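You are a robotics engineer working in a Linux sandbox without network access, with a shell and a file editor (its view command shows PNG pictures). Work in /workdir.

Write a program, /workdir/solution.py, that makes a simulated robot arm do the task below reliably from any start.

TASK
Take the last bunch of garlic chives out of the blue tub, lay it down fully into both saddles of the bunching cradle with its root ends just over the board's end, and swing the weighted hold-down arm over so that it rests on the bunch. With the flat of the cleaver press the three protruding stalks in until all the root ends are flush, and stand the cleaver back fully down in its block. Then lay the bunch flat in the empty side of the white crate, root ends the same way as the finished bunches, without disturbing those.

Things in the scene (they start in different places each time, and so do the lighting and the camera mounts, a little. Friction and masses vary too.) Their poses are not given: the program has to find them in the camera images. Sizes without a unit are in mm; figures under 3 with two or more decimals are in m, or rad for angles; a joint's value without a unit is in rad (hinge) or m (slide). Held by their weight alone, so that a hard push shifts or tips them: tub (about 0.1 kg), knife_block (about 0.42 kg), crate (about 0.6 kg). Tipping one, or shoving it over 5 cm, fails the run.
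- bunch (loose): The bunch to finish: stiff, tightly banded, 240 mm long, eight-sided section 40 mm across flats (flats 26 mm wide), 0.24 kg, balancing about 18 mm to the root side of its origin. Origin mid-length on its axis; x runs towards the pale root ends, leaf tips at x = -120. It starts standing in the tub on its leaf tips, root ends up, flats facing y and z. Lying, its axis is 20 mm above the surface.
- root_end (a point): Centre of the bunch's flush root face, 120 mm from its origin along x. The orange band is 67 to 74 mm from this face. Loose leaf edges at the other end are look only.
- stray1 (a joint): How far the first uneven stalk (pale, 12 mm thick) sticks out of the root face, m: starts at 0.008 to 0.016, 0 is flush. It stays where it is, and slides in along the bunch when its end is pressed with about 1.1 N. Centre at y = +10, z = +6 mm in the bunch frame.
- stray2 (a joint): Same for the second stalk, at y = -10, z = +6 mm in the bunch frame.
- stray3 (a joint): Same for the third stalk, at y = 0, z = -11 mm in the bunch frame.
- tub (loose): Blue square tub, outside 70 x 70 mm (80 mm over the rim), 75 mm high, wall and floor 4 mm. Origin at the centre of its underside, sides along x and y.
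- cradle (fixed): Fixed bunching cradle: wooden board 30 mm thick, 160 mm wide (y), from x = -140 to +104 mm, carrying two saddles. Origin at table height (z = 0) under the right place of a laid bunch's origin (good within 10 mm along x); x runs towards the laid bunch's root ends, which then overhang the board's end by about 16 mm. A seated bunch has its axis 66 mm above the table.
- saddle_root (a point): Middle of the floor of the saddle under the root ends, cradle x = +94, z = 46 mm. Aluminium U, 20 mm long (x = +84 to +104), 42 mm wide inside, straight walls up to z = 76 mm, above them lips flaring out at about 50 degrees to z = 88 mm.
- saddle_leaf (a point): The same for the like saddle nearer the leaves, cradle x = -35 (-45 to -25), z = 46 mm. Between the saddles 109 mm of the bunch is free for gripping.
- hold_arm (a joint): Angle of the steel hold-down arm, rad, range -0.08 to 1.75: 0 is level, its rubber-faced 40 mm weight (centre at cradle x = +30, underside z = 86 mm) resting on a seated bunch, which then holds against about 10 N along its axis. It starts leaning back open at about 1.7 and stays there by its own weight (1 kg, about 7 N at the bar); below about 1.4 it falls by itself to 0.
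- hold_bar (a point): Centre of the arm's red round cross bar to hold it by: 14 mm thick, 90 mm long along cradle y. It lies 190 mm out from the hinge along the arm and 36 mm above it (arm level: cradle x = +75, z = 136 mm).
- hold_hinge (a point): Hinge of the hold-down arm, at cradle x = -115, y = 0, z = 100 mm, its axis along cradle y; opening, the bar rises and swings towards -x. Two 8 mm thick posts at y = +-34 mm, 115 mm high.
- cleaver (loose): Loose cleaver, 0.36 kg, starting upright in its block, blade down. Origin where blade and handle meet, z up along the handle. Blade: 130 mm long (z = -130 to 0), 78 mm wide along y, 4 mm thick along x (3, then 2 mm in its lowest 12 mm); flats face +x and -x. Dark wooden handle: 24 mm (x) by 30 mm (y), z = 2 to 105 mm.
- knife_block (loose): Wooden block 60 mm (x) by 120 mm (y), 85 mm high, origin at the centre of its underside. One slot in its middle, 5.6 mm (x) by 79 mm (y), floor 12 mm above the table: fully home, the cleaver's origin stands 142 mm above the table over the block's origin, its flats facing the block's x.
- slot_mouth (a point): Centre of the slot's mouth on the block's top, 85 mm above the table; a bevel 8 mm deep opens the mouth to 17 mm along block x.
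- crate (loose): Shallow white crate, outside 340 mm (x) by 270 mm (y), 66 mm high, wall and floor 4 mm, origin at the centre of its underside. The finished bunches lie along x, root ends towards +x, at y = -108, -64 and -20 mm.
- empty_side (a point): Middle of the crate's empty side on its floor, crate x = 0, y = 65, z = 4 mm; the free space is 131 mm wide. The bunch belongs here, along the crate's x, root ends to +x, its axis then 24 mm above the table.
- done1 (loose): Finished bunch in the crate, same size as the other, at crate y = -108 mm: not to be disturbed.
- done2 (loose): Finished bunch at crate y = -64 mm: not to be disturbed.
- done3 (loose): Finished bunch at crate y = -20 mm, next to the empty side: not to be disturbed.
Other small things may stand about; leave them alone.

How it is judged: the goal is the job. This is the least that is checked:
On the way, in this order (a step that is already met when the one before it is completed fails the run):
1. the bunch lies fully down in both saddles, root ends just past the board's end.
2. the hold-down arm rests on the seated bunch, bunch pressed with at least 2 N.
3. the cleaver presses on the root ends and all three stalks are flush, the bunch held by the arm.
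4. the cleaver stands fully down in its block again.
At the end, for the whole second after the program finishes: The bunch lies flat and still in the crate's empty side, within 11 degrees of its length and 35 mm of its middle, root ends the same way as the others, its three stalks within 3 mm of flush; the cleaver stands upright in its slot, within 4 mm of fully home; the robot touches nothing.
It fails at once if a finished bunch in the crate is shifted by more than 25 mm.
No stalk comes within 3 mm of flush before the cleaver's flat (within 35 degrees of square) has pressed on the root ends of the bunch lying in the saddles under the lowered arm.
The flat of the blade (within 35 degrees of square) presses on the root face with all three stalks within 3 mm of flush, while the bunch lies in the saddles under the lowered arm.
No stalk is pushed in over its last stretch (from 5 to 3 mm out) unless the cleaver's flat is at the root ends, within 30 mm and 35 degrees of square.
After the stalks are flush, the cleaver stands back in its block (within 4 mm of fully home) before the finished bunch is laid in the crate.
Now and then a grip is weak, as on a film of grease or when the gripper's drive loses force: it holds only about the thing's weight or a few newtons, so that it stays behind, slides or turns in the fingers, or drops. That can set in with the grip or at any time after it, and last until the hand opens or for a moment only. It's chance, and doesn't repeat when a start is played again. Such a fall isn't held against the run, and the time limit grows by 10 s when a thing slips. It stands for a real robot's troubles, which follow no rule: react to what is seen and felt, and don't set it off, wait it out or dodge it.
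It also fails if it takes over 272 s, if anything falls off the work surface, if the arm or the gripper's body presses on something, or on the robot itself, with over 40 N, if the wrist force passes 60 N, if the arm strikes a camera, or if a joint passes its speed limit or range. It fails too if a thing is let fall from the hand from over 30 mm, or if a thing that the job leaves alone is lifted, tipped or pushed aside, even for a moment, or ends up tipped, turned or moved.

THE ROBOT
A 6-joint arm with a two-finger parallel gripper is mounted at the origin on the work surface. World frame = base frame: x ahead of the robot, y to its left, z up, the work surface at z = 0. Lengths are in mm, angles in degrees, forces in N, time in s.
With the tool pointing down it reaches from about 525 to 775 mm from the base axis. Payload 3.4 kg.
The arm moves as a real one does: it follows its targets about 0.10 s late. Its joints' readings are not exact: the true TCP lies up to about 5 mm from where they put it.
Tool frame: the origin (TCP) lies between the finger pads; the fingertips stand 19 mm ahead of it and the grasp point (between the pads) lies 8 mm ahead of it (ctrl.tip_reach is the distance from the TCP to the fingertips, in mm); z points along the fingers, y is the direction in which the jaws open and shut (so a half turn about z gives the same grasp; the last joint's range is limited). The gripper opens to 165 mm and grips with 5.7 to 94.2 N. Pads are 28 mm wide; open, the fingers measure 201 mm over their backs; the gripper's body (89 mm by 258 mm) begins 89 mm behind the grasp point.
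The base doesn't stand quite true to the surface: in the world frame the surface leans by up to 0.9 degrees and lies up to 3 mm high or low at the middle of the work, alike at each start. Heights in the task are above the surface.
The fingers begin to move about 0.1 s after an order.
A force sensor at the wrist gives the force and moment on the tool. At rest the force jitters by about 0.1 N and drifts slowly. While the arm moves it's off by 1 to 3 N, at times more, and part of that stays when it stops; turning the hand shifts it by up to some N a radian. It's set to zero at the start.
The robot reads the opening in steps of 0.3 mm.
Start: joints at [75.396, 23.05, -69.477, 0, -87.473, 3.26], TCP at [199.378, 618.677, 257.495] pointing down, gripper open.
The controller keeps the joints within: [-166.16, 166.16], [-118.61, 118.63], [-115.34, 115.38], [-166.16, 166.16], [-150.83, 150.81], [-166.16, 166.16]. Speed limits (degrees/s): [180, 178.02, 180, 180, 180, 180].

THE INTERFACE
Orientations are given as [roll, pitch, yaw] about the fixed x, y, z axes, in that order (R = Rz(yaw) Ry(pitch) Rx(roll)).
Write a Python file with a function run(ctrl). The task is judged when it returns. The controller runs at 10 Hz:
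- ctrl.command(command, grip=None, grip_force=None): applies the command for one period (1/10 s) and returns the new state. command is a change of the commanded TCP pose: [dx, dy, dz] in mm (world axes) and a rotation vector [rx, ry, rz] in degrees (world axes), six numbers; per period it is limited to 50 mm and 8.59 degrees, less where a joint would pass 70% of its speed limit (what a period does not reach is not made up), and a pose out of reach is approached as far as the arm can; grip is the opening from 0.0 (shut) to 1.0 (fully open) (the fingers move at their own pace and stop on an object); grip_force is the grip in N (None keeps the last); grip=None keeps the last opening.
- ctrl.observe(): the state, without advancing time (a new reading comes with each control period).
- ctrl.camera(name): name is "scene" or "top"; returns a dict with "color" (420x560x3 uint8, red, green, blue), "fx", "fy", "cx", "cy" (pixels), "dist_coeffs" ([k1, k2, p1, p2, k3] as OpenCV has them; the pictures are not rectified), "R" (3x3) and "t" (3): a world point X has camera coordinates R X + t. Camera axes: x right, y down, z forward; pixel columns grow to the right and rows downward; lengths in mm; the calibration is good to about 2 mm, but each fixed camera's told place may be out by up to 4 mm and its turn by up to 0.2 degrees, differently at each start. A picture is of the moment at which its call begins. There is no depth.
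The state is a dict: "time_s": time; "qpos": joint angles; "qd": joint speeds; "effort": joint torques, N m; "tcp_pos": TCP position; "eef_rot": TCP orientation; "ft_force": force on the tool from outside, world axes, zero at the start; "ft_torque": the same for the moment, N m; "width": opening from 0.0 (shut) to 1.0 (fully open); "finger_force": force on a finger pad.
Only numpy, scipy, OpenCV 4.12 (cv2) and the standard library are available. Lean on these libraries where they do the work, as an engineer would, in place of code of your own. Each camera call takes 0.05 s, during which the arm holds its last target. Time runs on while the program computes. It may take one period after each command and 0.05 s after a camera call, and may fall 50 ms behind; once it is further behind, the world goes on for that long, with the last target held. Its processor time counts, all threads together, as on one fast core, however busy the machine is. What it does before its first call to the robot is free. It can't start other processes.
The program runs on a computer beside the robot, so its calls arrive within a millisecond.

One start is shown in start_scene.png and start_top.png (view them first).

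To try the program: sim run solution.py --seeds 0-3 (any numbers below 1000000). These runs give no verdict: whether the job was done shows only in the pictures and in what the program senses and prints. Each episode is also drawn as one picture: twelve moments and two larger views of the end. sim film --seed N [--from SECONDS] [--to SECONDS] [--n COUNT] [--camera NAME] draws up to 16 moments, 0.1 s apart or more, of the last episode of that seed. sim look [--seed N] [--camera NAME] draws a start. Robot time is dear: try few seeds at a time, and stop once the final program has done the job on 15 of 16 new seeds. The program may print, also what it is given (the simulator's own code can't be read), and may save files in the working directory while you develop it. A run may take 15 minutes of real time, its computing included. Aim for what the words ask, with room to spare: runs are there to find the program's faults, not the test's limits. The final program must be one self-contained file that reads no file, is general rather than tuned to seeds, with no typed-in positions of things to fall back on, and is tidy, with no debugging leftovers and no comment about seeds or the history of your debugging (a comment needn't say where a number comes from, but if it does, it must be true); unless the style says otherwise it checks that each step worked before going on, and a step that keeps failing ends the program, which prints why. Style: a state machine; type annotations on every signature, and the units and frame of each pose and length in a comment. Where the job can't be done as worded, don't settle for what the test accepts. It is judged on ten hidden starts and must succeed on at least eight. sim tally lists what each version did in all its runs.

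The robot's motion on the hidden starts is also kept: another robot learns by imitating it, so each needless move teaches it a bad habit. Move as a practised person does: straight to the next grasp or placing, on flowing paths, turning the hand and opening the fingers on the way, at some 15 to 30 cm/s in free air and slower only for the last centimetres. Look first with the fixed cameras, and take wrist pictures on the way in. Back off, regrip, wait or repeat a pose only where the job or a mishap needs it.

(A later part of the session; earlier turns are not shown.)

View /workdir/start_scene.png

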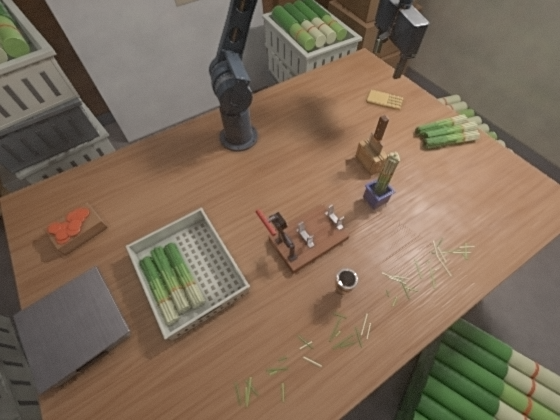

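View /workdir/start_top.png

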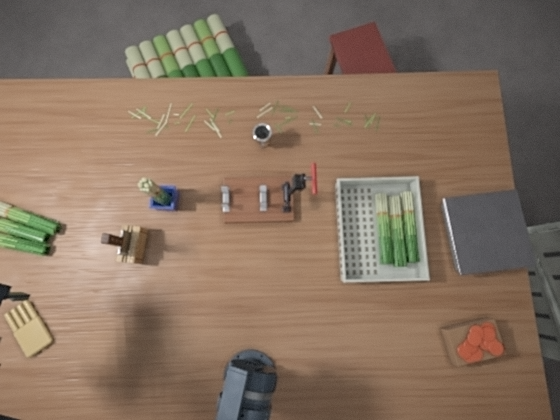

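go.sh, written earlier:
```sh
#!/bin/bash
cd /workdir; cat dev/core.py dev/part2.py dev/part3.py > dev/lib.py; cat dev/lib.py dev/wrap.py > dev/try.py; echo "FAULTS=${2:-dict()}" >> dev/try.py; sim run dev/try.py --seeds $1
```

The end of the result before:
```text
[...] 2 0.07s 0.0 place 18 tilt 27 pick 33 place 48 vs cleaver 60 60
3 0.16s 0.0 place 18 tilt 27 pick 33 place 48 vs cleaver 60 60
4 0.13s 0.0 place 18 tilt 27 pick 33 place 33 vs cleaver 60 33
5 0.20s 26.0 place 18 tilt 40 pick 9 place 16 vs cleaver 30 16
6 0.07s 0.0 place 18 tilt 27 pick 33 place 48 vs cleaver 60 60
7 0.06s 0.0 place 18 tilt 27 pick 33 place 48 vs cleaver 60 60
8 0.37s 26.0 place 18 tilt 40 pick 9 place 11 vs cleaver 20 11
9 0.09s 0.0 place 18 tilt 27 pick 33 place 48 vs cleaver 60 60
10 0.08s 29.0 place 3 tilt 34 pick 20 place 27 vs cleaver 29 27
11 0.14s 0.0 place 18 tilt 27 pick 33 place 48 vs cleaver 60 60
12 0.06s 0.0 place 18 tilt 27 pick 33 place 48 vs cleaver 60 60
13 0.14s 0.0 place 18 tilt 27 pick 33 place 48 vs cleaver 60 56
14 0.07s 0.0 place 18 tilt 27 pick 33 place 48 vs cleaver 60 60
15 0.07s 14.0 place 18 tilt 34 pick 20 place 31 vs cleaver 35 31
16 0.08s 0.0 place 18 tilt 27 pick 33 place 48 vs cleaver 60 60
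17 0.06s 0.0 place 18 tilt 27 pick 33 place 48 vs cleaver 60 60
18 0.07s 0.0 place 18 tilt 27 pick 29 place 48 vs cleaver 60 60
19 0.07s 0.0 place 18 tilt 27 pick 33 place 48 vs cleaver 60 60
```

```bash
cd /workdir && ls dev && wc -l dev/core.py dev/part2.py dev/part3.py && cat dev/core.py
```

```bash
cd /workdir && cat dev/part2.py
```

```bash
cd /workdir && sed -n 1,330p dev/part3.py
```

```bash
cd /workdir && sed -n '331,$p' dev/part3.py; cat dev/go.sh dev/wrap.py
```

```text
an_touch.py
brief.sh
calib.py
cmp.py
cmp2.py
core.py
ds.py
ed.py
ev.py
ev2.py
ev3.py
ev4.py
ev5.py
ev6.py
ev7.py
ev8.py
fake.py
fitg.py
fitk.py
go.sh
grab.py
grip.py
home.py
ident.py
lib.py
lib_v1.py
lib_v2.py
look2.py
looks.py
ls.py
mkset.py
mont.py
part2.py
part3.py
peaks.py
resc.py
show.py
t1.py
t2.py
t3.py
t4.py
t5.py
t6.py
touch.py
touch_body.py
tq.py
try.py
vis.py
viz.py
wrap.py
zoom.py
  193 dev/core.py
  570 dev/part2.py
  915 dev/part3.py
 1678 total
"""Finish the last bunch of garlic chives: tub, cradle, hold-down arm, cleaver, crate.

Lengths are in mm, angles in degrees and forces in N. A pose is a 4x4 matrix in the world (robot base)
frame unless its comment names another frame.

The two fixed cameras find the things by their colours and edges, and are kept in line with the robot by
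sighting the gripper. Every placing ends by touch. The job is a state machine (class Job).
"""
from __future__ import annotations

import copy
import itertools
from collections import Counter
from dataclasses import dataclass, field
from enum import Enum, auto
from functools import cached_property
from typing import Any, Callable, Iterable, NamedTuple, Sequence

import cv2
import numpy as np
from scipy.spatial.transform import Rotation

Array = np.ndarray
Pose = np.ndarray  # 4x4 rigid transform (or a stack of them), translation in mm
Vector = Sequence[float] | np.ndarray

X, Y, Z = np.eye(3)


class Abort(Exception):
    """The job cannot go on."""


class Mishap(Exception):
    """A step went wrong, but may be tried again after a fresh look."""


# ---------------------------------------------------------------- geometry

def make_pose(position: Vector = (0, 0, 0), turn: Vector = (0, 0, 0)) -> Pose:
    """Pose from a position (mm) and a rotation vector (degrees); either may be a stack."""
    position, turn = np.broadcast_arrays(np.asarray(position, float), np.asarray(turn, float))
    pose = np.zeros(position.shape[:-1] + (4, 4))
    pose[..., :3, :3] = Rotation.from_rotvec(turn.copy(), degrees=True).as_matrix()
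    pose[..., :3, 3], pose[..., 3, 3] = position, 1
    return pose


def unit(vector: Vector) -> Array:
    return np.asarray(vector, float) / np.linalg.norm(vector, axis=-1, keepdims=True)


def inverse(pose: Pose) -> Pose:
    return np.linalg.inv(pose)


def transform(pose: Pose, points: Vector) -> Array:
    """Points (n x 3, mm) of the pose's frame in its parent frame, for one pose or a stack."""
    return np.asarray(points, float) @ np.swapaxes(pose[..., :3, :3], -1, -2) + pose[..., None, :3, 3]


def shifted(pose: Pose, offset: Vector) -> Pose:
    """The pose moved by an offset in its parent frame (mm)."""
    return make_pose(offset) @ pose


def relative(frame: Pose, pose: Pose) -> Array:
    """Position (mm) of a pose in another pose's frame."""
    return (inverse(frame) @ pose)[:3, 3]


def difference(start: Pose, end: Pose) -> tuple[Array, Array]:
    """Move (mm) and rotation vector (degrees) from start to end, in their parent's axes."""
    turn = Rotation.from_matrix(end[..., :3, :3] @ np.swapaxes(start[..., :3, :3], -1, -2))
    return end[..., :3, 3] - start[..., :3, 3], turn.as_rotvec(degrees=True)


def between(start: Pose, end: Pose, share: float | Array) -> Pose:
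    """Poses at the given shares of the straight way from start to end."""
    move, turn = difference(start, end)
    share = np.asarray(share)[..., None]
    pose = make_pose(turn=turn * share) @ start
    pose[..., :3, 3] = start[..., :3, 3] + move * share
    return pose


def distance(start: Pose, end: Pose) -> Array:
    """Length of the way between poses (mm), a degree of turn counting as TURN_LENGTH."""
    move, turn = difference(start, end)
    return np.hypot(np.linalg.norm(move, axis=-1), TURN_LENGTH * np.linalg.norm(turn, axis=-1))


# ---------------------------------------------------------------- the robot

PERIOD = 0.1  # s
START_JOINTS = np.array([75.396, 23.05, -69.477, 0, -87.473, 3.26])  # degrees
JOINT_LIMITS = np.array([166.16, 118.6, 115.3, 166.16, 150.8, 166.16])  # degrees, either way
# Link lengths, mm: shoulder height, sideways offset of the arm's plane, upper arm, forearm,
# sideways offset at the wrist, and wrist to TCP.
SHOULDER, SIDE, UPPER_ARM, FOREARM, WRIST_SIDE, HAND = 274.63, 13.5, 382.77, 499.58, -50.44, 347.32
FULL_OPENING = 165.0  # mm
TURN_LENGTH = 3.6  # mm of path that one degree of turn counts as
FAST, CAREFUL = 280.0, 90.0  # mm/s, in free air and close to things
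ACCELERATION = 600.0  # mm/s^2
JOINT_SPEED = 95.0  # degrees/s


def link_poses(joints: Array) -> list[Pose]:
    """World poses (mm) of the six links and then the TCP, for joint angles in degrees."""
    offsets = [0 * Z, SHOULDER * Z + SIDE * Y, UPPER_ARM * Z, FOREARM * Z, WRIST_SIDE * Y, HAND * Z]
    poses = [np.eye(4)]
    for index, (offset, axis) in enumerate(zip(offsets, (Z, Y, -Y, Z, -Y, Z))):
        poses.append(poses[-1] @ make_pose(offset, joints[..., index, None] * axis))
    return poses[1:] + [poses[-1] @ make_pose(turn=180 * Z)]


def solve_joints(tcp: Pose) -> Array:
    """Joint angles (degrees, elbow up) for world TCP poses; NaN where out of reach."""
    wrist, tool = tcp[..., :3, 3] - HAND * tcp[..., :3, 2], tcp[..., :3, 2]
    wrist_axis = unit(np.cross(Z, wrist))
    for _ in range(6):
        x, y, z = np.moveaxis(wrist - WRIST_SIDE * wrist_axis - SHOULDER * Z, -1, 0)
        out = np.sqrt(np.maximum(x * x + y * y - SIDE ** 2, 1))
        cosine = (out * out + z * z - UPPER_ARM ** 2 - FOREARM ** 2) / (2 * UPPER_ARM * FOREARM)
        bend = np.arccos(np.clip(cosine, -1, 1))
        q1 = np.arctan2(y, x) - np.arctan2(SIDE, out)
        q2 = np.arctan2(out, z) - np.arctan2(FOREARM * np.sin(bend), UPPER_ARM + FOREARM * np.cos(bend))
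        forearm = Rotation.from_euler("ZY", np.stack([q1, q2 + bend], -1)).as_matrix()
        wrist_axis = unit(np.cross(forearm[..., 2], tool))
    hand = np.swapaxes(forearm, -1, -2) @ tcp[..., :3, :3] * [-1, -1, 1]
    q4, q5, q6 = np.moveaxis(Rotation.from_matrix(hand).as_euler("ZYZ"), -1, 0)
    joints = np.degrees(np.stack([q1, q2, -bend, q4, -q5, q6], -1))
    return np.where(cosine[..., None] < 0.97, joints, np.nan)


class Leg(NamedTuple):
    """One stretch of a path."""
    goal: Pose  # TCP, world frame, mm
    speed: float = FAST  # mm/s
    rounding: float = 60.0  # mm before and after the goal over which the corner is cut


def trace(start: Pose, legs: Sequence[Leg], spacing: float) -> tuple[Pose, Array]:
    """World TCP poses about `spacing` mm apart along rounded legs, and the speed limit at each."""
    corners = [start] + [leg.goal for leg in legs]
    lengths = [max(float(distance(a, b)), 1e-6) for a, b in itertools.pairwise(corners)]
    poses, speeds, entry, used = [start[None]], [[legs[0].speed]], start, 0.0
    for index, leg in enumerate(legs):
        last = index == len(legs) - 1
        room = lengths[index] - used
        used = 0.0 if last else min(leg.rounding, room, 0.55 * lengths[index + 1])
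        leave = between(leg.goal, corners[index], used / lengths[index])
        share = np.linspace(0, 1, int((room - used) / spacing) + 3)[1:]
        poses.append(between(entry, leave, share))
        speeds.append(np.full(len(share), leg.speed))
        entry = leg.goal if last else between(leg.goal, corners[index + 2], used / lengths[index + 1])
        if used:
            share = np.linspace(0, 1, int(2 * used / spacing) + 3)[1:]
            poses.append(between(between(leave, leg.goal, share), between(leg.goal, entry, share), share))
            speeds.append(leg.speed + (legs[index + 1].speed - leg.speed) * share)
    poses, speeds = np.concatenate(poses), np.concatenate(speeds)
    moved = np.r_[True, distance(poses[:-1], poses[1:]) > 1e-3]
    return poses[moved], speeds[moved]


def schedule(start: Pose, legs: Sequence[Leg], first_speed: float, last_speed: float) -> Pose:
    """World TCP poses, one per control period, that follow the legs smoothly; speeds in mm/s."""
    poses, limit = trace(start, legs, 4.0)
    if len(poses) < 3:
        return poses[-1:]
    joints = solve_joints(poses)
    if not reachable(joints):
        raise Mishap("a move lies outside the arm's reach")
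    steps = distance(poses[:-1], poses[1:])
    joint_rate = np.abs(np.diff(joints, axis=0)).max(axis=1) / steps
    heading = np.diff(poses[:, :3, 3], axis=0) / steps[:, None]
    bend = np.linalg.norm(np.diff(heading, axis=0), axis=1) / np.maximum(steps[1:], steps[:-1]).clip(2)
    limit[1:] = np.minimum(limit[1:], JOINT_SPEED / (joint_rate + 1e-9))
    limit[1:-1] = np.minimum(limit[1:-1], np.sqrt(1.5 * ACCELERATION / (bend + 1e-9)))
    limit[0], limit[-1] = first_speed, last_speed
    along = np.r_[0, np.cumsum(steps)]
    limit = np.minimum(limit, np.sqrt(last_speed ** 2 + ACCELERATION * (along[-1] - along)))  # a soft arrival
    speed = np.sqrt((limit ** 2 + 2 * ACCELERATION * np.abs(along[:, None] - along)).min(axis=1))
    times = np.r_[0, np.cumsum(2 * steps / (speed[1:] + speed[:-1]))]
    ticks = np.linspace(0, times[-1], int(np.ceil(times[-1] / PERIOD)) + 1)[1:]
    place = np.interp(ticks, times, np.arange(len(poses)))
    index = np.minimum(place.astype(int), len(poses) - 2)
    return between(poses[index], poses[index + 1], place - index)


def reachable(joints: Array, margin: float = 0.5) -> bool:
    """Whether a run of joint angles (degrees) is continuous and inside the limits by the margin."""
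    return bool((np.abs(joints) < JOINT_LIMITS - margin).all() and (np.abs(np.diff(joints, axis=0)) < 90).all())
```

```text


# ---------------------------------------------------------------- shapes

def box(x0: float, x1: float, y0: float, y1: float, z0: float, z1: float) -> Array:
    """Lowest and highest corner of a box, mm."""
    return np.array([[x0, y0, z0], [x1, y1, z1]], float)


def walls(x: float, y: float, thickness: float, z0: float, z1: float) -> list[Array]:
    """Four boxes around an opening of +-x by +-y, mm."""
    wide, deep = x + thickness, y + thickness
    return [box(-wide, wide, -deep, -y, z0, z1), box(-wide, wide, y, deep, z0, z1),
            box(-wide, -x, -y, y, z0, z1), box(x, wide, -y, y, z0, z1)]


def lattice(*values: Iterable[float]) -> Array:
    """All combinations of the values, one per row."""
    return np.stack(np.meshgrid(*map(list, values), indexing="ij"), -1).reshape(-1, len(values)).astype(float)


def box_edges(*boxes: Array) -> list[Array]:
    """The edges (2 x 3, mm) of boxes; a flat box gives a rectangle."""
    return [np.array([a, b]) for solid in boxes
            for a, b in itertools.combinations(np.unique(lattice(*solid.T), axis=0), 2) if (a != b).sum() == 1]


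def skin(boxes: Sequence[Array], spacing: float) -> Array:
    """Points on the faces of boxes, at most `spacing` mm apart."""
    faces = []
    for low, high in boxes:
        points = lattice(*(np.linspace(a, b, int(np.ceil((b - a) / spacing)) + 1) for a, b in zip(low, high)))
        faces.append(points[((points == low) | (points == high)).any(axis=1)])
    return np.concatenate(faces)


class Rod(NamedTuple):
    """A round part; mm, in the frame of its thing."""
    start: Array
    end: Array
    radius: float
    tints: tuple[Array, Array]  # colour weights that come out larger on the rod than beyond its sides and ends


@dataclass
class Shape:
    """What a thing fills and how it looks, in its own frame, mm."""
    solids: list[Array]  # boxes that block the view and the way
    edges: list[Array] = field(default_factory=list)
    rods: list[Rod] = field(default_factory=list)
    patches: list[tuple[str, Array]] = field(default_factory=list)  # a colour, and points that show it
    middle: Vector = (0, 0, 0)  # of what is seen of it


class Body(NamedTuple):
    shape: Shape
    pose: Pose  # world frame, mm


# Tints, as weights of red, green and blue.
ANY, REDDER, GREENER, PALER = np.array([[0, 0, 0], [1, -1.15, 0], [-0.6, 1.2, -0.6], [0, 0.6, 0.5]])

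# The robot: the gripper in the TCP frame, the arm's outer links in their own frames; mm.
PALM, RAIL = box(-25.3, 25.3, -126.5, 126.5, -202, -97), box(-20, 20, -110, 110, -97, -81)
BRACKET, WRIST = box(-66, -25, -18, 18, -125, -85), box(-27, 27, -27, 27, -347, -202)
LINK_SHAPES = {2: Shape([box(-24, 24, -24, 24, 0, 290), box(-45, 45, -45, 45, 290, 450)]),
               3: Shape([box(-42, 42, -70, 85, -42, 42)])}


def finger_boxes(opening: float) -> list[Array]:
    """The fingers in the TCP frame at an opening, mm."""
    inner, outer = opening / 2 + 1, opening / 2 + 18
    return [box(-13, 13, inner, outer, -81, 19), box(-13, 13, -outer, -inner, -81, 19)]


def robot_bodies(joints: Array, opening: float) -> list[Body]:
    """The arm's outer links and, last, the gripper, for joints in degrees and an opening in mm."""
    links, fingers = link_poses(joints), finger_boxes(opening)
    hand = Shape([PALM, RAIL, BRACKET, WRIST, *fingers], box_edges(PALM, *fingers), middle=-120 * Z)
    return [Body(shape, links[index]) for index, shape in LINK_SHAPES.items()] + [Body(hand, links[-1])]


# The things, each in the frame that the task gives it; mm.
TUB = Shape(walls(31, 31, 4, 0, 70) + walls(31, 31, 9, 70, 75),
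            box_edges(box(-35, 35, -35, 35, 0, 70), box(-40, 40, -40, 40, 75, 75), box(-31, 31, -31, 31, 75, 75)),
            patches=[("blue", lattice((-26, 0, 26), (-26, 0, 26), (45, 73)))], middle=55 * Z)
BUNCH = Shape([box(-120, 136, -20, 20, -20, 20)], rods=[Rod(-120 * X, 123 * X, 20, (GREENER, GREENER))], middle=40 * X)
BUNCH_TOP = Shape(BUNCH.solids, rods=[Rod(-40 * X, 123 * X, 20, (ANY, PALER))])  # what shows of it above the tub
BAND = 46.0  # where the green gives way to the band and the pale roots, along x
STANDING = make_pose(124 * Z, -90 * Y)  # the bunch on its leaf tips, tub frame

BLADE, HANDLE = box(-2, 2, -39, 39, -130, 0), box(-12, 12, -15, 15, 2, 105)
CLEAVER = Shape([BLADE, HANDLE], box_edges(BLADE, HANDLE))
SHEATHED = make_pose(142 * Z)  # the cleaver fully home, block frame
SLOT_DEPTH = 73.0
FLAT = 4.8  # degrees by which the cleaver slopes when it lies on its side
BLOCK = Shape([box(-30, 30, -60, 60, 0, 85)], box_edges(box(-30, 30, -60, 60, 0, 85)), middle=50 * Z)
LOADED_BLOCK = Shape(BLOCK.solids + [transform(SHEATHED, solid) for solid in CLEAVER.solids],
                     BLOCK.edges + [transform(SHEATHED, edge) for edge in CLEAVER.edges],
                     patches=[("brown", lattice([0], [0], range(157, 242, 12)))], middle=110 * Z)

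OPEN_ANGLE = 100.2  # degrees; the open hold-down arm leans on its stop
BAR = np.array([190.0, 0, 36])  # the hold-down arm's frame has its origin on the hinge and x along the arm
HOLD_ARM = Shape([box(-10, 200, -10, 10, -10, 10), box(122, 168, -22, 22, -14, 28), box(183, 197, -45, 45, 29, 43)],
                 patches=[("red", BAR + lattice([0], range(-42, 43, 12), [0]))])


def hold_arm_pose(angle: float | Array) -> Pose:
    """The hold-down arm in the cradle frame (mm) at an angle in degrees."""
    return make_pose([-115, 0, 100], -np.asarray(angle)[..., None] * Y)


OPEN_BAR = transform(hold_arm_pose(OPEN_ANGLE), [BAR])[0]  # cradle frame
SADDLES = [box(x - 10, x + 10, *section) for x in (94, -35)
           for section in ((-42, 42, 30, 34), (-24, 24, 34, 46), (21, 24, 46, 78), (-24, -21, 46, 78),
                           (25, 34, 82, 86), (-34, -25, 82, 86))]
CRADLE = Shape([box(-140, 104, -80, 80, 0, 30), box(-125, -105, -38, 38, 30, 115), *SADDLES],
               box_edges(box(-139, 103, -79, 79, 29, 29), *SADDLES),
               [Rod(OPEN_BAR - 45 * Y, OPEN_BAR + 45 * Y, 7, (REDDER, REDDER))],
               [("red", OPEN_BAR + lattice([0], range(-42, 43, 12), [0])),
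                ("grey", lattice((94, -35), (-12, 0, 12), [46])), ("grey", lattice((94, -35), (-28, 28), [82])),
                ("dark", lattice([-115], (-30, -10, 10, 30), [100]))], 70 * Z)
SEATED = make_pose(66 * Z)  # the bunch in the saddles, cradle frame

CRATE = Shape(walls(166, 131, 10, 0, 66) + [box(-125, 125, -128, 0, 0, 44)],
              box_edges(box(-176, 176, -141, 141, 66, 66), box(-166, 166, -131, 131, 66, 66)), [],
              [("green", lattice((-90, -30), (-100, -64, -20), [40])),
               ("grey", np.r_[lattice((-140, 0, 140), (40, 100), [30]), lattice([145], (-100, -30), [40])]),
               ("grey", np.r_[lattice((-168, -80, 0, 80, 168), (-133, 133), [66]),
                              lattice((-168, 168), (-60, 0, 60), [66])])], 66 * Z)
PACKED = make_pose([0, 65, 24])  # the bunch in the empty side, crate frame

SHAPES = {"tub": TUB, "cradle": CRADLE, "block": BLOCK, "crate": CRATE, "bunch": BUNCH, "cleaver": CLEAVER}

# How this robot stands, which is alike at each start.
SURFACE = make_pose([0, 0, -3.0], [-0.206, -0.574, 0])  # the work surface, found by touch; world frame, mm
BASE_TURN = make_pose(turn=0.45 * Z)  # the cameras see the arm turned about this much further than it reads
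UP = SURFACE[:3, 2]


def height(points: Array) -> Array:
    """Height (mm) of world points above the work surface."""
    return (points - SURFACE[:3, 3]) @ UP


def raised(pose: Pose, rise: float) -> Pose:
    """A world pose moved `rise` mm away from the work surface."""
    return shifted(pose, rise * UP)


def clearance(points: Array, bodies: Sequence[Body]) -> float:
    """Least distance (mm, at most 60) from world points to the bodies and the work surface."""
    points = points.reshape(-1, 3)
    least = float(height(points).min(initial=60))
    for shape, pose in bodies:
        local, solids = transform(inverse(pose), points), np.array(shape.solids)
        local = local[((local > solids.min(axis=(0, 1)) - least) & (local < solids.max(axis=(0, 1)) + least)).all(1)]
        outside = np.maximum(np.maximum(solids[:, None, 0] - local, local - solids[:, None, 1]), 0)
        least = float(np.linalg.norm(outside, axis=-1).min(initial=least))
    return least


def hidden(points: Array, eye: Array, bodies: Sequence[Body]) -> Array:
    """Which world points (mm) lie behind or inside one of the bodies as seen from the eye."""
    result = np.zeros(len(points), bool)
    for shape, pose in bodies:
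        local = transform(inverse(pose), np.r_[points, eye[None]])
        cores = np.array(shape.solids)[:, :, None] + np.array([0.4, -0.4])[:, None, None]
        reach = (cores - local[:-1]) / (local[-1] - local[:-1] + 1e-9)
        result |= (np.maximum(reach.min(axis=1).max(axis=-1), 0) < reach.max(axis=1).min(axis=-1)).any(axis=0)
    return result


# ---------------------------------------------------------------- seeing

def ramp(values: Array, zero: float, one: float) -> Array:
    """Values mapped linearly so that `zero` gives 0 and `one` gives 1, and held in that range."""
    return np.clip((values - zero) / (one - zero), 0, 1)


class Outline(NamedTuple):
    points: Array  # three for each short piece, in the thing's frame, mm
    tints: Array  # for each piece, the colour step expected across it; zero for any step


def edge_pieces(edges: Sequence[Array]) -> Array:
    """Edges cut into pieces about 16 mm long, of three points each."""
    pieces = [np.zeros((0, 3, 3))]
    for start, end in edges:
        count = 3 * round(np.linalg.norm(end - start) / 16 + 0.1)
        pieces.append((start + (np.arange(count)[:, None] + 0.5) / max(count, 1) * (end - start)).reshape(-1, 3, 3))
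    return np.concatenate(pieces)


def rod_outline(rod: Rod, eye: Array) -> list[tuple[Array, Array, Array]]:
    """A rod's sides and ends seen from an eye (mm, its thing's frame): pieces, the way inwards, and the tint."""
    axis = unit(rod.end - rod.start)
    side = rod.radius * unit(np.cross(axis, eye - rod.start))
    lines = [(edge_pieces([np.array([rod.start, rod.end]) + out]), -out, rod.tints[0]) for out in (side, -side)]
    angles = np.radians(np.linspace(-50, 50, 9)).reshape(3, 3, 1)
    for centre, inward in ((rod.start, axis), (rod.end, -axis)):
        bulge = np.cross(side, axis) * np.sign(inward @ (eye - centre))
        lines.append((centre + np.sin(angles) * side + np.cos(angles) * bulge, inward, rod.tints[1]))
    return lines


class View:
    """One picture with its calibration."""

    def __init__(self, shot: dict[str, Any]) -> None:
        self.extrinsics = np.eye(4)  # world frame to camera frame, mm
        self.extrinsics[:3] = np.c_[shot["R"], shot["t"]] @ BASE_TURN
        self.focal, self.centre = np.array([shot["fx"], shot["fy"]]), np.array([shot["cx"], shot["cy"]])
        self.radial = np.asarray(shot["dist_coeffs"])[[4, 1, 0]]
        self.shift = np.zeros(2)  # pixels by which things appear off their projection
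        self.rgb = shot["color"].astype(np.float32)
        tone = 16 * np.sqrt(self.rgb)
        self.greenness = cv2.transform(tone, GREENER[None])
        self.slopes = [cv2.Scharr(tone, -1, *order, scale=1 / 32) for order in ((1, 0), (0, 1))]
        self.soft_slopes = [cv2.GaussianBlur(slope, (0, 0), 1.0) for slope in self.slopes]

    @property
    def eye(self) -> Array:
        """The camera's position, world frame, mm."""
        return inverse(self.extrinsics)[:3, 3]

    @cached_property
    def colours(self) -> dict[str, Array]:
        """How much (0 to 1) each pixel shows each of the colours that the things have."""
        red, green, blue = cv2.split(self.rgb + 1)
        top, bottom = cv2.max(cv2.max(red, green), blue), cv2.min(cv2.min(red, green), blue)
        small = cv2.resize(top, None, fx=0.25, fy=0.25, interpolation=cv2.INTER_AREA).clip(1, 255).astype(np.uint8)
        light = top / cv2.resize(cv2.medianBlur(small, 21), top.shape[::-1])
        warmth, dark = (red - green) / red, ramp(light, 0.7, 0.5)
        return {"blue": ramp((blue - cv2.max(red, green)) / blue, 0.05, 0.2),
                "red": ramp(warmth, 0.24, 0.36) * ramp((green - blue) / (red - green).clip(1), 0.32, 0.2),
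                "green": ramp(self.greenness, 10, 22),
                "leafy": ramp(self.greenness, 0, 60),
                "greenish": ramp(self.greenness, 3, 9),
                "wood": ramp(warmth, 0.12, 0.18),
                "grey": ramp(1 - bottom / top, 0.25, 0.15) * ramp(light, 0.5, 0.7),
                "dark": dark,
                "brown": dark * ramp((red - blue) / red, 0.12, 0.28) * ramp(warmth, 0.08, 0.2)}

    def loosened(self) -> View:
        """This view with its colours spread by two pixels, so that ill-aligned views still agree."""
        loose = copy.copy(self)
        loose.colours = {name: cv2.blur(cv2.dilate(amount, np.ones((3, 3))), (3, 3))
                         for name, amount in self.colours.items()}
        return loose

    def project(self, points: Array) -> Array:
        """Pixels at which world points (mm) appear."""
        local = points @ self.extrinsics[:3, :3].T + self.extrinsics[:3, 3]
        flat = local[..., :2] / local[..., 2:]
        square = flat[..., :1] ** 2 + flat[..., 1:] ** 2
        return flat * (1 + square * np.polyval(self.radial, square)) * self.focal + self.centre + self.shift

    def align(self, body: Body, seen: Pose) -> None:
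        """Shift the projection so that the body falls where the world pose `seen` falls now."""
        meant, found = self.project(transform(np.array([body.pose, seen]), [body.shape.middle]))[:, 0]
        self.shift = self.shift + found - meant

    def level_move(self, point: Array, pixels: Array) -> Array:
        """The move along the surface (world frame, mm) that shifts a world point's image by the pixels."""
        axes = SURFACE[:3, :2].T
        return np.linalg.solve((self.project(point + axes) - self.project(point)).T, pixels) @ axes

    def colour_at(self, colour: str, points: Array) -> Array:
        """Amount of a colour at world points (trials x points x 3, mm)."""
        return cv2.remap(self.colours[colour], self.project(points).astype(np.float32), None, cv2.INTER_LINEAR)

    def outline(self, body: Body, others: Sequence[Body]) -> Outline:
        """The parts of the body's outline that neither it nor the others hide."""
        pieces, eye = edge_pieces(body.shape.edges), self.eye
        pieces = pieces[~hidden(transform(body.pose, pieces.reshape(-1, 3)), eye, [body]).reshape(-1, 3).any(axis=1)]
        tints = np.zeros((len(pieces), 3))
        for rod in body.shape.rods:
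            for line, inward, tint in rod_outline(rod, transform(inverse(body.pose), [eye])[0]):
                ends = self.project(transform(body.pose, [line[0, 0], line[0, 2], line[0, 0] + inward]))
                side = np.sign(np.linalg.det(ends[1:] - ends[0]))
                pieces, tints = np.r_[pieces, line], np.r_[tints, np.tile(side * tint, (len(line), 1))]
< truncated lines 283-298 >
...tinted = (step * tints).sum(axis=-1)
        strength = np.where(tints.any(axis=1), 1.5 * tinted / np.sqrt(np.abs(tinted) + 2),
                            np.sqrt(np.linalg.norm(step, axis=-1) + 2) - 2)
        return (length * strength).sum(axis=1) / (length.sum(axis=1) + 20)


Score = Callable[[Array, bool], Array]  # rates a stack of trials, coarsely or finely; higher is better


class Fit(NamedTuple):
    pose: Pose  # world frame, mm
    score: float


def climb(score: Score, spans: Vector, counts: int | Sequence[int] = 7, rounds: int = 6,
          centre: Vector | float = 0.0) -> tuple[Array, float]:
    """The offsets within about +-spans of a centre that score best, by a grid search that narrows and sharpens."""
    best, spans = np.zeros(len(spans)) + centre, np.asarray(spans, float)
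    for index in range(rounds + 1):
        counts = np.broadcast_to(3 if index else counts, spans.shape)
        trials = best + spans * lattice(*(np.linspace(-1, 1, n) if span else [0] for span, n in zip(spans, counts)))
        scores = score(trials, index == 0)
        best, spans = trials[scores.argmax()], spans * 1.25 / (counts - 1)
    return best, float(scores.max())


def fit_pose(score: Score, pose: Pose, spans: Vector, counts: int | Sequence[int] = 7, rounds: int = 6) -> Fit:
    """The best world pose within +-spans of a pose (x, y, z in mm and turns in degrees, in its own frame)."""
    def rate(offsets: Array, soft: bool) -> Array:
        return score(pose @ make_pose(offsets[:, :3], offsets[:, 3:]), soft)

    best, value = climb(rate, spans, counts, rounds)
    return Fit(pose @ make_pose(best[:3], best[3:]), value)


def best_fit(fits: Iterable[Fit]) -> Fit:
    return max(fits, key=lambda fit: fit.score)


def colour_match(views: Sequence[View], patches: Sequence[tuple[str, Array]], poses: Pose) -> Array:
    """For each world pose, how well (0 to 1) every view shows the patches' colours."""
    return np.mean([np.min([view.colour_at(colour, transform(poses, points)).mean(axis=1) for view in views], axis=0)
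                    for colour, points in patches], axis=0)


def edge_score(views: Sequence[View], body: Body, others: Sequence[Body] = ()) -> Score:
    """Rates world poses near the body's by the edges seen along its outline, and coarsely also by colour."""
    outlines = [view.outline(body, others) for view in views]

    def score(poses: Pose, soft: bool) -> Array:
        strength = np.mean([view.contrast(view.project(transform(poses, line.points)), line.tints, soft)
                            for view, line in zip(views, outlines)], axis=0)
        return strength + colour_match(views, body.shape.patches, poses) if soft and body.shape.patches else strength

    return score


def bunch_colour(view: View, colour: str, poses: Pose, stations: Vector) -> Array:
    """Amount of a colour on the near side of the bunch, for each world pose and each station (mm along its axis)."""
    axis, centre = poses[:, None, None, :3, 0], poses[:, None, None, :3, 3]
    side, around = 19 * unit(np.cross(axis, view.eye - centre)), np.radians([-50, 0, 50])[:, None]
    points = centre + np.asarray(stations)[:, None, None] * axis + np.sin(around) * side + np.cos(around) * np.cross(side, axis)
    return view.colour_at(colour, points.reshape(len(poses), -1, 3)).reshape(len(poses), -1, 3).mean(axis=2)


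def bunch_score(views: Sequence[View]) -> Score:
    """Rates any world poses of the bunch, from 0 to 1, by the length over which its colours show."""
    stations = np.arange(-120, 121, 12)

    def score(poses: Pose, soft: bool) -> Array:
        green, greenish = (np.mean([bunch_colour(view, colour, poses, stations) for view in views], axis=0)
                           for colour in ("green", "greenish"))
        lengths = [np.linalg.norm(np.cross(poses[:, :3, 0], unit(view.eye - poses[:, :3, 3])), axis=1) for view in views]
        return np.mean(lengths, 0) * np.where(stations < BAND, (green + greenish) / 2, greenish - 0.7 * green).mean(1)

    return score


def band_offset(views: Sequence[View], pose: Pose, reach: float) -> float:
    """How far (mm, within +-reach) along its axis the bunch lies from a world pose, by where its green ends."""
    offsets, steps = np.arange(-reach, reach + 1), 0.0
    poses = pose @ make_pose(np.outer(offsets, X))
    for view in views:
        leaves, roots = bunch_colour(view, "leafy", poses, [BAND - 8, BAND + 8]).T
        steps += (leaves - roots) * bunch_colour(view, "greenish", poses, [BAND + 16, BAND + 28]).prod(axis=1)
    debug("band", 100 * steps.max())
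    return float(offsets[np.argmax(steps)]) if np.max(steps) > 0.12 else 0.0


def root_face_score(view: View) -> Score:
    """Rates world poses of the upright bunch by its pale root face showing, with nothing of the bunch above it."""
    def score(poses: Pose, soft: bool) -> Array:
        face, above = (view.colour_at("greenish", transform(poses, lattice([x], (-9, 0, 9), (-9, 0, 9))))
                       for x in (112, 160))
        return (face - above).mean(axis=1)

    return score


def work_area(spacing: float, yaws: Iterable[float] = (0,)) -> Pose:
    """World poses on the surface in front of the robot, `spacing` mm apart, at the yaws in degrees."""
    places = lattice(np.arange(200, 850, spacing), np.arange(-700, 700, spacing), yaws)
    places = places[np.abs(np.hypot(places[:, 0], places[:, 1]) - 625) < 225]
    return SURFACE @ make_pose(places * [1, 1, 0], places * Z)


PLACES, PLACES_AND_YAWS = work_area(8), work_area(30, range(0, 360, 15))


def nearby(pose: Pose, reach: float, count: int, yaws: Iterable[float]) -> Pose:
    """Poses on a count x count grid within `reach` mm of a pose, at further yaws in degrees."""
    offsets = lattice(np.linspace(-reach, reach, count), np.linspace(-reach, reach, count), yaws)
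    return pose @ make_pose(offsets * [1, 1, 0], offsets * Z)


def best_place(views: Sequence[View], patches: Sequence[tuple[str, Array]], poses: Pose, name: str) -> Pose:
    """The one of the world poses at which the patches' colours are seen best."""
    match = colour_match(views, patches, poses)
    if match.max() < 0.25:
        raise Abort(f"the {name} is not to be seen")
    return poses[match.argmax()]


def fit_level(views: Sequence[View], body: Body, others: Sequence[Body], reach: float, yaw: float,
              counts: int | Sequence[int] = 5, rounds: int = 5) -> Fit:
    """Edge fit of a thing standing on the surface within `reach` mm and `yaw` degrees of the body's pose."""
    return fit_pose(edge_score(views, body, others), body.pose, [reach, reach, 0, 0, 0, yaw], counts, rounds)


def fit_standing(views: Sequence[View], body: Body, others: Sequence[Body], yaws: Iterable[float]) -> Pose:
    """World pose of a thing standing near the body's pose, at about one of the further yaws (degrees).

    The views are left shifted so that they agree on this thing, which helps with the next one.
    """
    shape, starts = body.shape, body.pose @ make_pose(turn=np.outer(list(yaws), Z))
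    rough = [fit_level(views, Body(shape, start), others, 16, 8, (9, 9, 3, 3, 3, 5), 2) for start in starts]
    rough.sort(key=lambda fit: -fit.score)
    pose = best_fit(fit_level(views, Body(shape, fit.pose), others, 4, 5, rounds=4) for fit in rough[:3]).pose
    for _ in range(2):
        for view in views:
            view.align(Body(shape, pose), fit_level([view], Body(shape, pose), others, 4, 0).pose)
        pose = fit_level(views, Body(shape, pose), others, 1, 2, 3).pose
    return pose


class Sighting(NamedTuple):
    """Where a thing was seen in the first pictures."""
    pose: Pose  # world frame, mm
    middle: Array  # of what was seen, world frame, mm
    shifts: list[Array]  # pixels by which it appeared off that pose in each view


def find_things(views: Sequence[View]) -> dict[str, Sighting]:
    """Find the things as they stand at the start."""
    loose, found = [view.loosened() for view in views], {}

    def note(name: str, shape: Shape, pose: Pose) -> Pose:
        found[name] = Sighting(pose, transform(pose, [shape.middle])[0], [view.shift for view in views])
        return pose

    crate = best_place(loose, CRATE.patches[:2], PLACES_AND_YAWS, "crate")
    crate = best_place(loose, CRATE.patches, nearby(crate, 48, 13, range(-21, 22, 3)), "crate")
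    alone = [fit_level([view], Body(CRATE, crate), [], 20, 6, (11, 11, 3, 3, 3, 7)).pose for view in views]
    crate = between(*alone, 0.5)
    for view, seen in zip(views, alone):
        view.align(Body(CRATE, crate), seen)
    note("crate", CRATE, crate)

    tub = best_place(loose, TUB.patches, PLACES, "tub")
    bunch = Body(BUNCH, tub @ STANDING)
    under_bar = best_place(loose, [("red", lattice((-10, 0, 10), (-10, 0, 10), OPEN_BAR[2:]))], PLACES, "red bar")
    trials = nearby(under_bar, 32, 9, range(0, 360, 5)) @ make_pose(-OPEN_BAR[0] * X)
    cradle = best_place(loose, CRADLE.patches, trials, "cradle")
    arm = Body(Shape(HOLD_ARM.solids[:2]), cradle @ hold_arm_pose(OPEN_ANGLE))
    note("cradle", CRADLE, fit_standing(views, Body(CRADLE, cradle), [arm, bunch], (-8, 0, 8)))

    tub = note("tub", TUB, fit_standing(views, Body(TUB, tub), [bunch], range(-36, 37, 18)))
    bunch = Body(BUNCH_TOP, tub @ STANDING)
    note("bunch", BUNCH, fit_pose(edge_score(views, bunch, [Body(TUB, tub)]), bunch.pose, [0, 8, 8, 0, 0, 0]).pose)

    off_cradle = PLACES[np.linalg.norm(PLACES[:, :3, 3] - under_bar[:3, 3], axis=1) > 130]
    block = best_place(loose, LOADED_BLOCK.patches, off_cradle, "cleaver")
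    block = note("block", LOADED_BLOCK, fit_standing(views, Body(LOADED_BLOCK, block), [bunch], range(0, 180, 18)))
    found["cleaver"] = found["block"]._replace(pose=block @ SHEATHED)
    return found


def lying(position: Array, yaw: Array | float, pitch: Array | float) -> Pose:
    """World poses at positions (mm) with x at a yaw and raised by a pitch (degrees), and y along the surface."""
    turn = SURFACE @ make_pose(turn=np.asarray(yaw)[..., None] * Z) @ make_pose(turn=-np.asarray(pitch)[..., None] * Y)
    return shifted(turn, position - SURFACE[:3, 3])


def heading(pose: Pose) -> tuple[float, float]:
    """Yaw and pitch (degrees) of a world pose's x axis over the surface."""
    x, y, z = pose[:3, 0] @ SURFACE[:3, :3]
    return np.degrees(np.arctan2(y, x)), np.degrees(np.arcsin(z))


def search_bunch(views: Sequence[View], last: Pose, seat: Pose, others: Sequence[Body]) -> Pose:
    """World pose of the bunch: near its last world pose, along its seat in the saddles, or wherever it has fallen."""
    colours = bunch_score(views)

    def sharpened(pose: Pose, spans: Vector) -> Fit:
        for share in (1, 0.4):
            pose, score = fit_pose(edge_score(views, Body(BUNCH, pose), others), pose, share * np.array(spans), 5, 4)
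        return Fit(pose @ make_pose(band_offset(views, pose, 18) * X), score)

    if last[:3, 0] @ UP > 0.7:
        pose = fit_pose(edge_score(views, Body(BUNCH_TOP, last), others), last, [0, 16, 16, 0, 12, 12]).pose
        debug("search upright", 100 * root_face_score(views[0])(pose[None], False)[0], *difference(last, pose))
        if root_face_score(views[0])(pose[None], False)[0] > 0.35:
            return pose
    spots = transform(SURFACE, lattice(range(12, 140, 16), range(-750, 750, 10), range(50, 950, 10))[:, ::-1])
    spots = spots.reshape(8, -1, 3)
    spots = spots[np.min([view.colour_at("green", spots) for view in views], axis=0) > 0.5]
    if not len(spots):
        raise Mishap("the bunch is not to be seen")
    near = np.linalg.norm(spots[:, None] - spots[::len(spots) // 300 + 1], axis=2) < 80
    yaw, pitch, along = lattice(range(0, 360, 10), range(-40, 51, 10), (10, 35, 60)).T
    trials = lying(spots[near[:, near.sum(axis=0).argmax()]].mean(axis=0), yaw, pitch) @ make_pose(np.outer(along, X))
    starts = trials[np.argsort(-colours(trials, True))[:4]]
    pose, score = best_fit(fit_pose(colours, start, [16, 14, 14, 0, 8, 8], 3, 4) for start in starts)
    debug("search", "%.2f" % score, pose[:3, 3], np.array(heading(pose)))
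    if score < 0.35:
        raise Mishap("the bunch is not seen plainly")
    offset = inverse(seat) @ pose
    if offset[0, 0] > 0.96 and (np.abs(offset[:3, 3]) < [60, 12, 22]).all():
        return seat @ make_pose(band_offset(views, seat, 60) * X)
    free = sharpened(pose, [0, 6, 10, 0, 6, 4])
    centre, (yaw, pitch) = free.pose[:3, 3], heading(free.pose)
    flat = sharpened(lying(centre + (21 - height(centre)) * UP, yaw, 0), [0, 10, 0, 0, 0, 4])
    debug("search", centre, height(centre), yaw, pitch, "%.2f %.2f" % (free.score, flat.score), flat.pose[:3, 3])
    return flat.pose if flat.score > 0.85 * free.score and height(centre) < 38 else lying(centre, yaw, pitch)


def cleaver_lying(slope: Array | float) -> Pose:
    """The cleaver on its side with its edge on the surface, at a slope in degrees; in a frame under its origin, mm."""
    slope = np.asarray(slope)[..., None]
    return make_pose((1 + 130 * np.sin(np.radians(slope))) * Z, (slope - 90) * Y)


def search_cleaver(views: Sequence[View], home: Pose, spot: Array, others: Sequence[Body]) -> Pose:
    """World pose of the cleaver: at its home (a world pose), or lying or leaning near a world point (mm)."""
    loose = [view.loosened() for view in views]
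    handle, blade = lattice([8], (-8, 8), range(15, 100, 27)), lattice([0], (-30, 30), (-115, -65, -15))

    def match(poses: Pose, among: Sequence[View]) -> Array:
        brown, grey = (np.mean([view.colour_at(colour, transform(poses, points)).mean(axis=1) for view in among], 0)
                       for colour, points in (("brown", handle), ("grey", blade)))
        return brown * grey

    def sharpened(place: Pose, slope: float) -> tuple[float, Pose, float]:
        edges = edge_score(views, Body(CLEAVER, place @ cleaver_lying(slope)), others)

        def score(offsets: Array, soft: bool) -> Array:
            poses = place @ make_pose(offsets[:, :3], offsets[:, 3:4] * Z) @ cleaver_lying(slope + offsets[:, 4])
            return edges(poses, soft) + 4 * match(poses, views)

        best, value = climb(score, [12, 12, 0, 12, 8 * (slope > FLAT)], 7)
        return value, place @ make_pose(best[:3], best[3] * Z), slope + best[4]

    if colour_match(loose, [("brown", handle)], home[None])[0] > 0.4:
        return home
    places, fits = nearby(lying(spot, 0, 0), 220, 35, range(0, 360, 15)), []
    for slope in (FLAT, 18, 32, 46):
        fit = sharpened(places[match(places @ cleaver_lying(slope), loose).argmax()], slope)
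        fits.append(sharpened(*fit[1:]))
        debug("search cleaver", "%.2f" % fits[-1][0], fits[-1][1][:3, 3], fits[-1][2])
    value, place, slope = max([fits[0]] + [fit for fit in fits if fit[2] > 12], key=lambda fit: fit[0])
    if value < 2.8:
        raise Mishap("the cleaver is not to be seen")
    return place @ cleaver_lying(slope)
```

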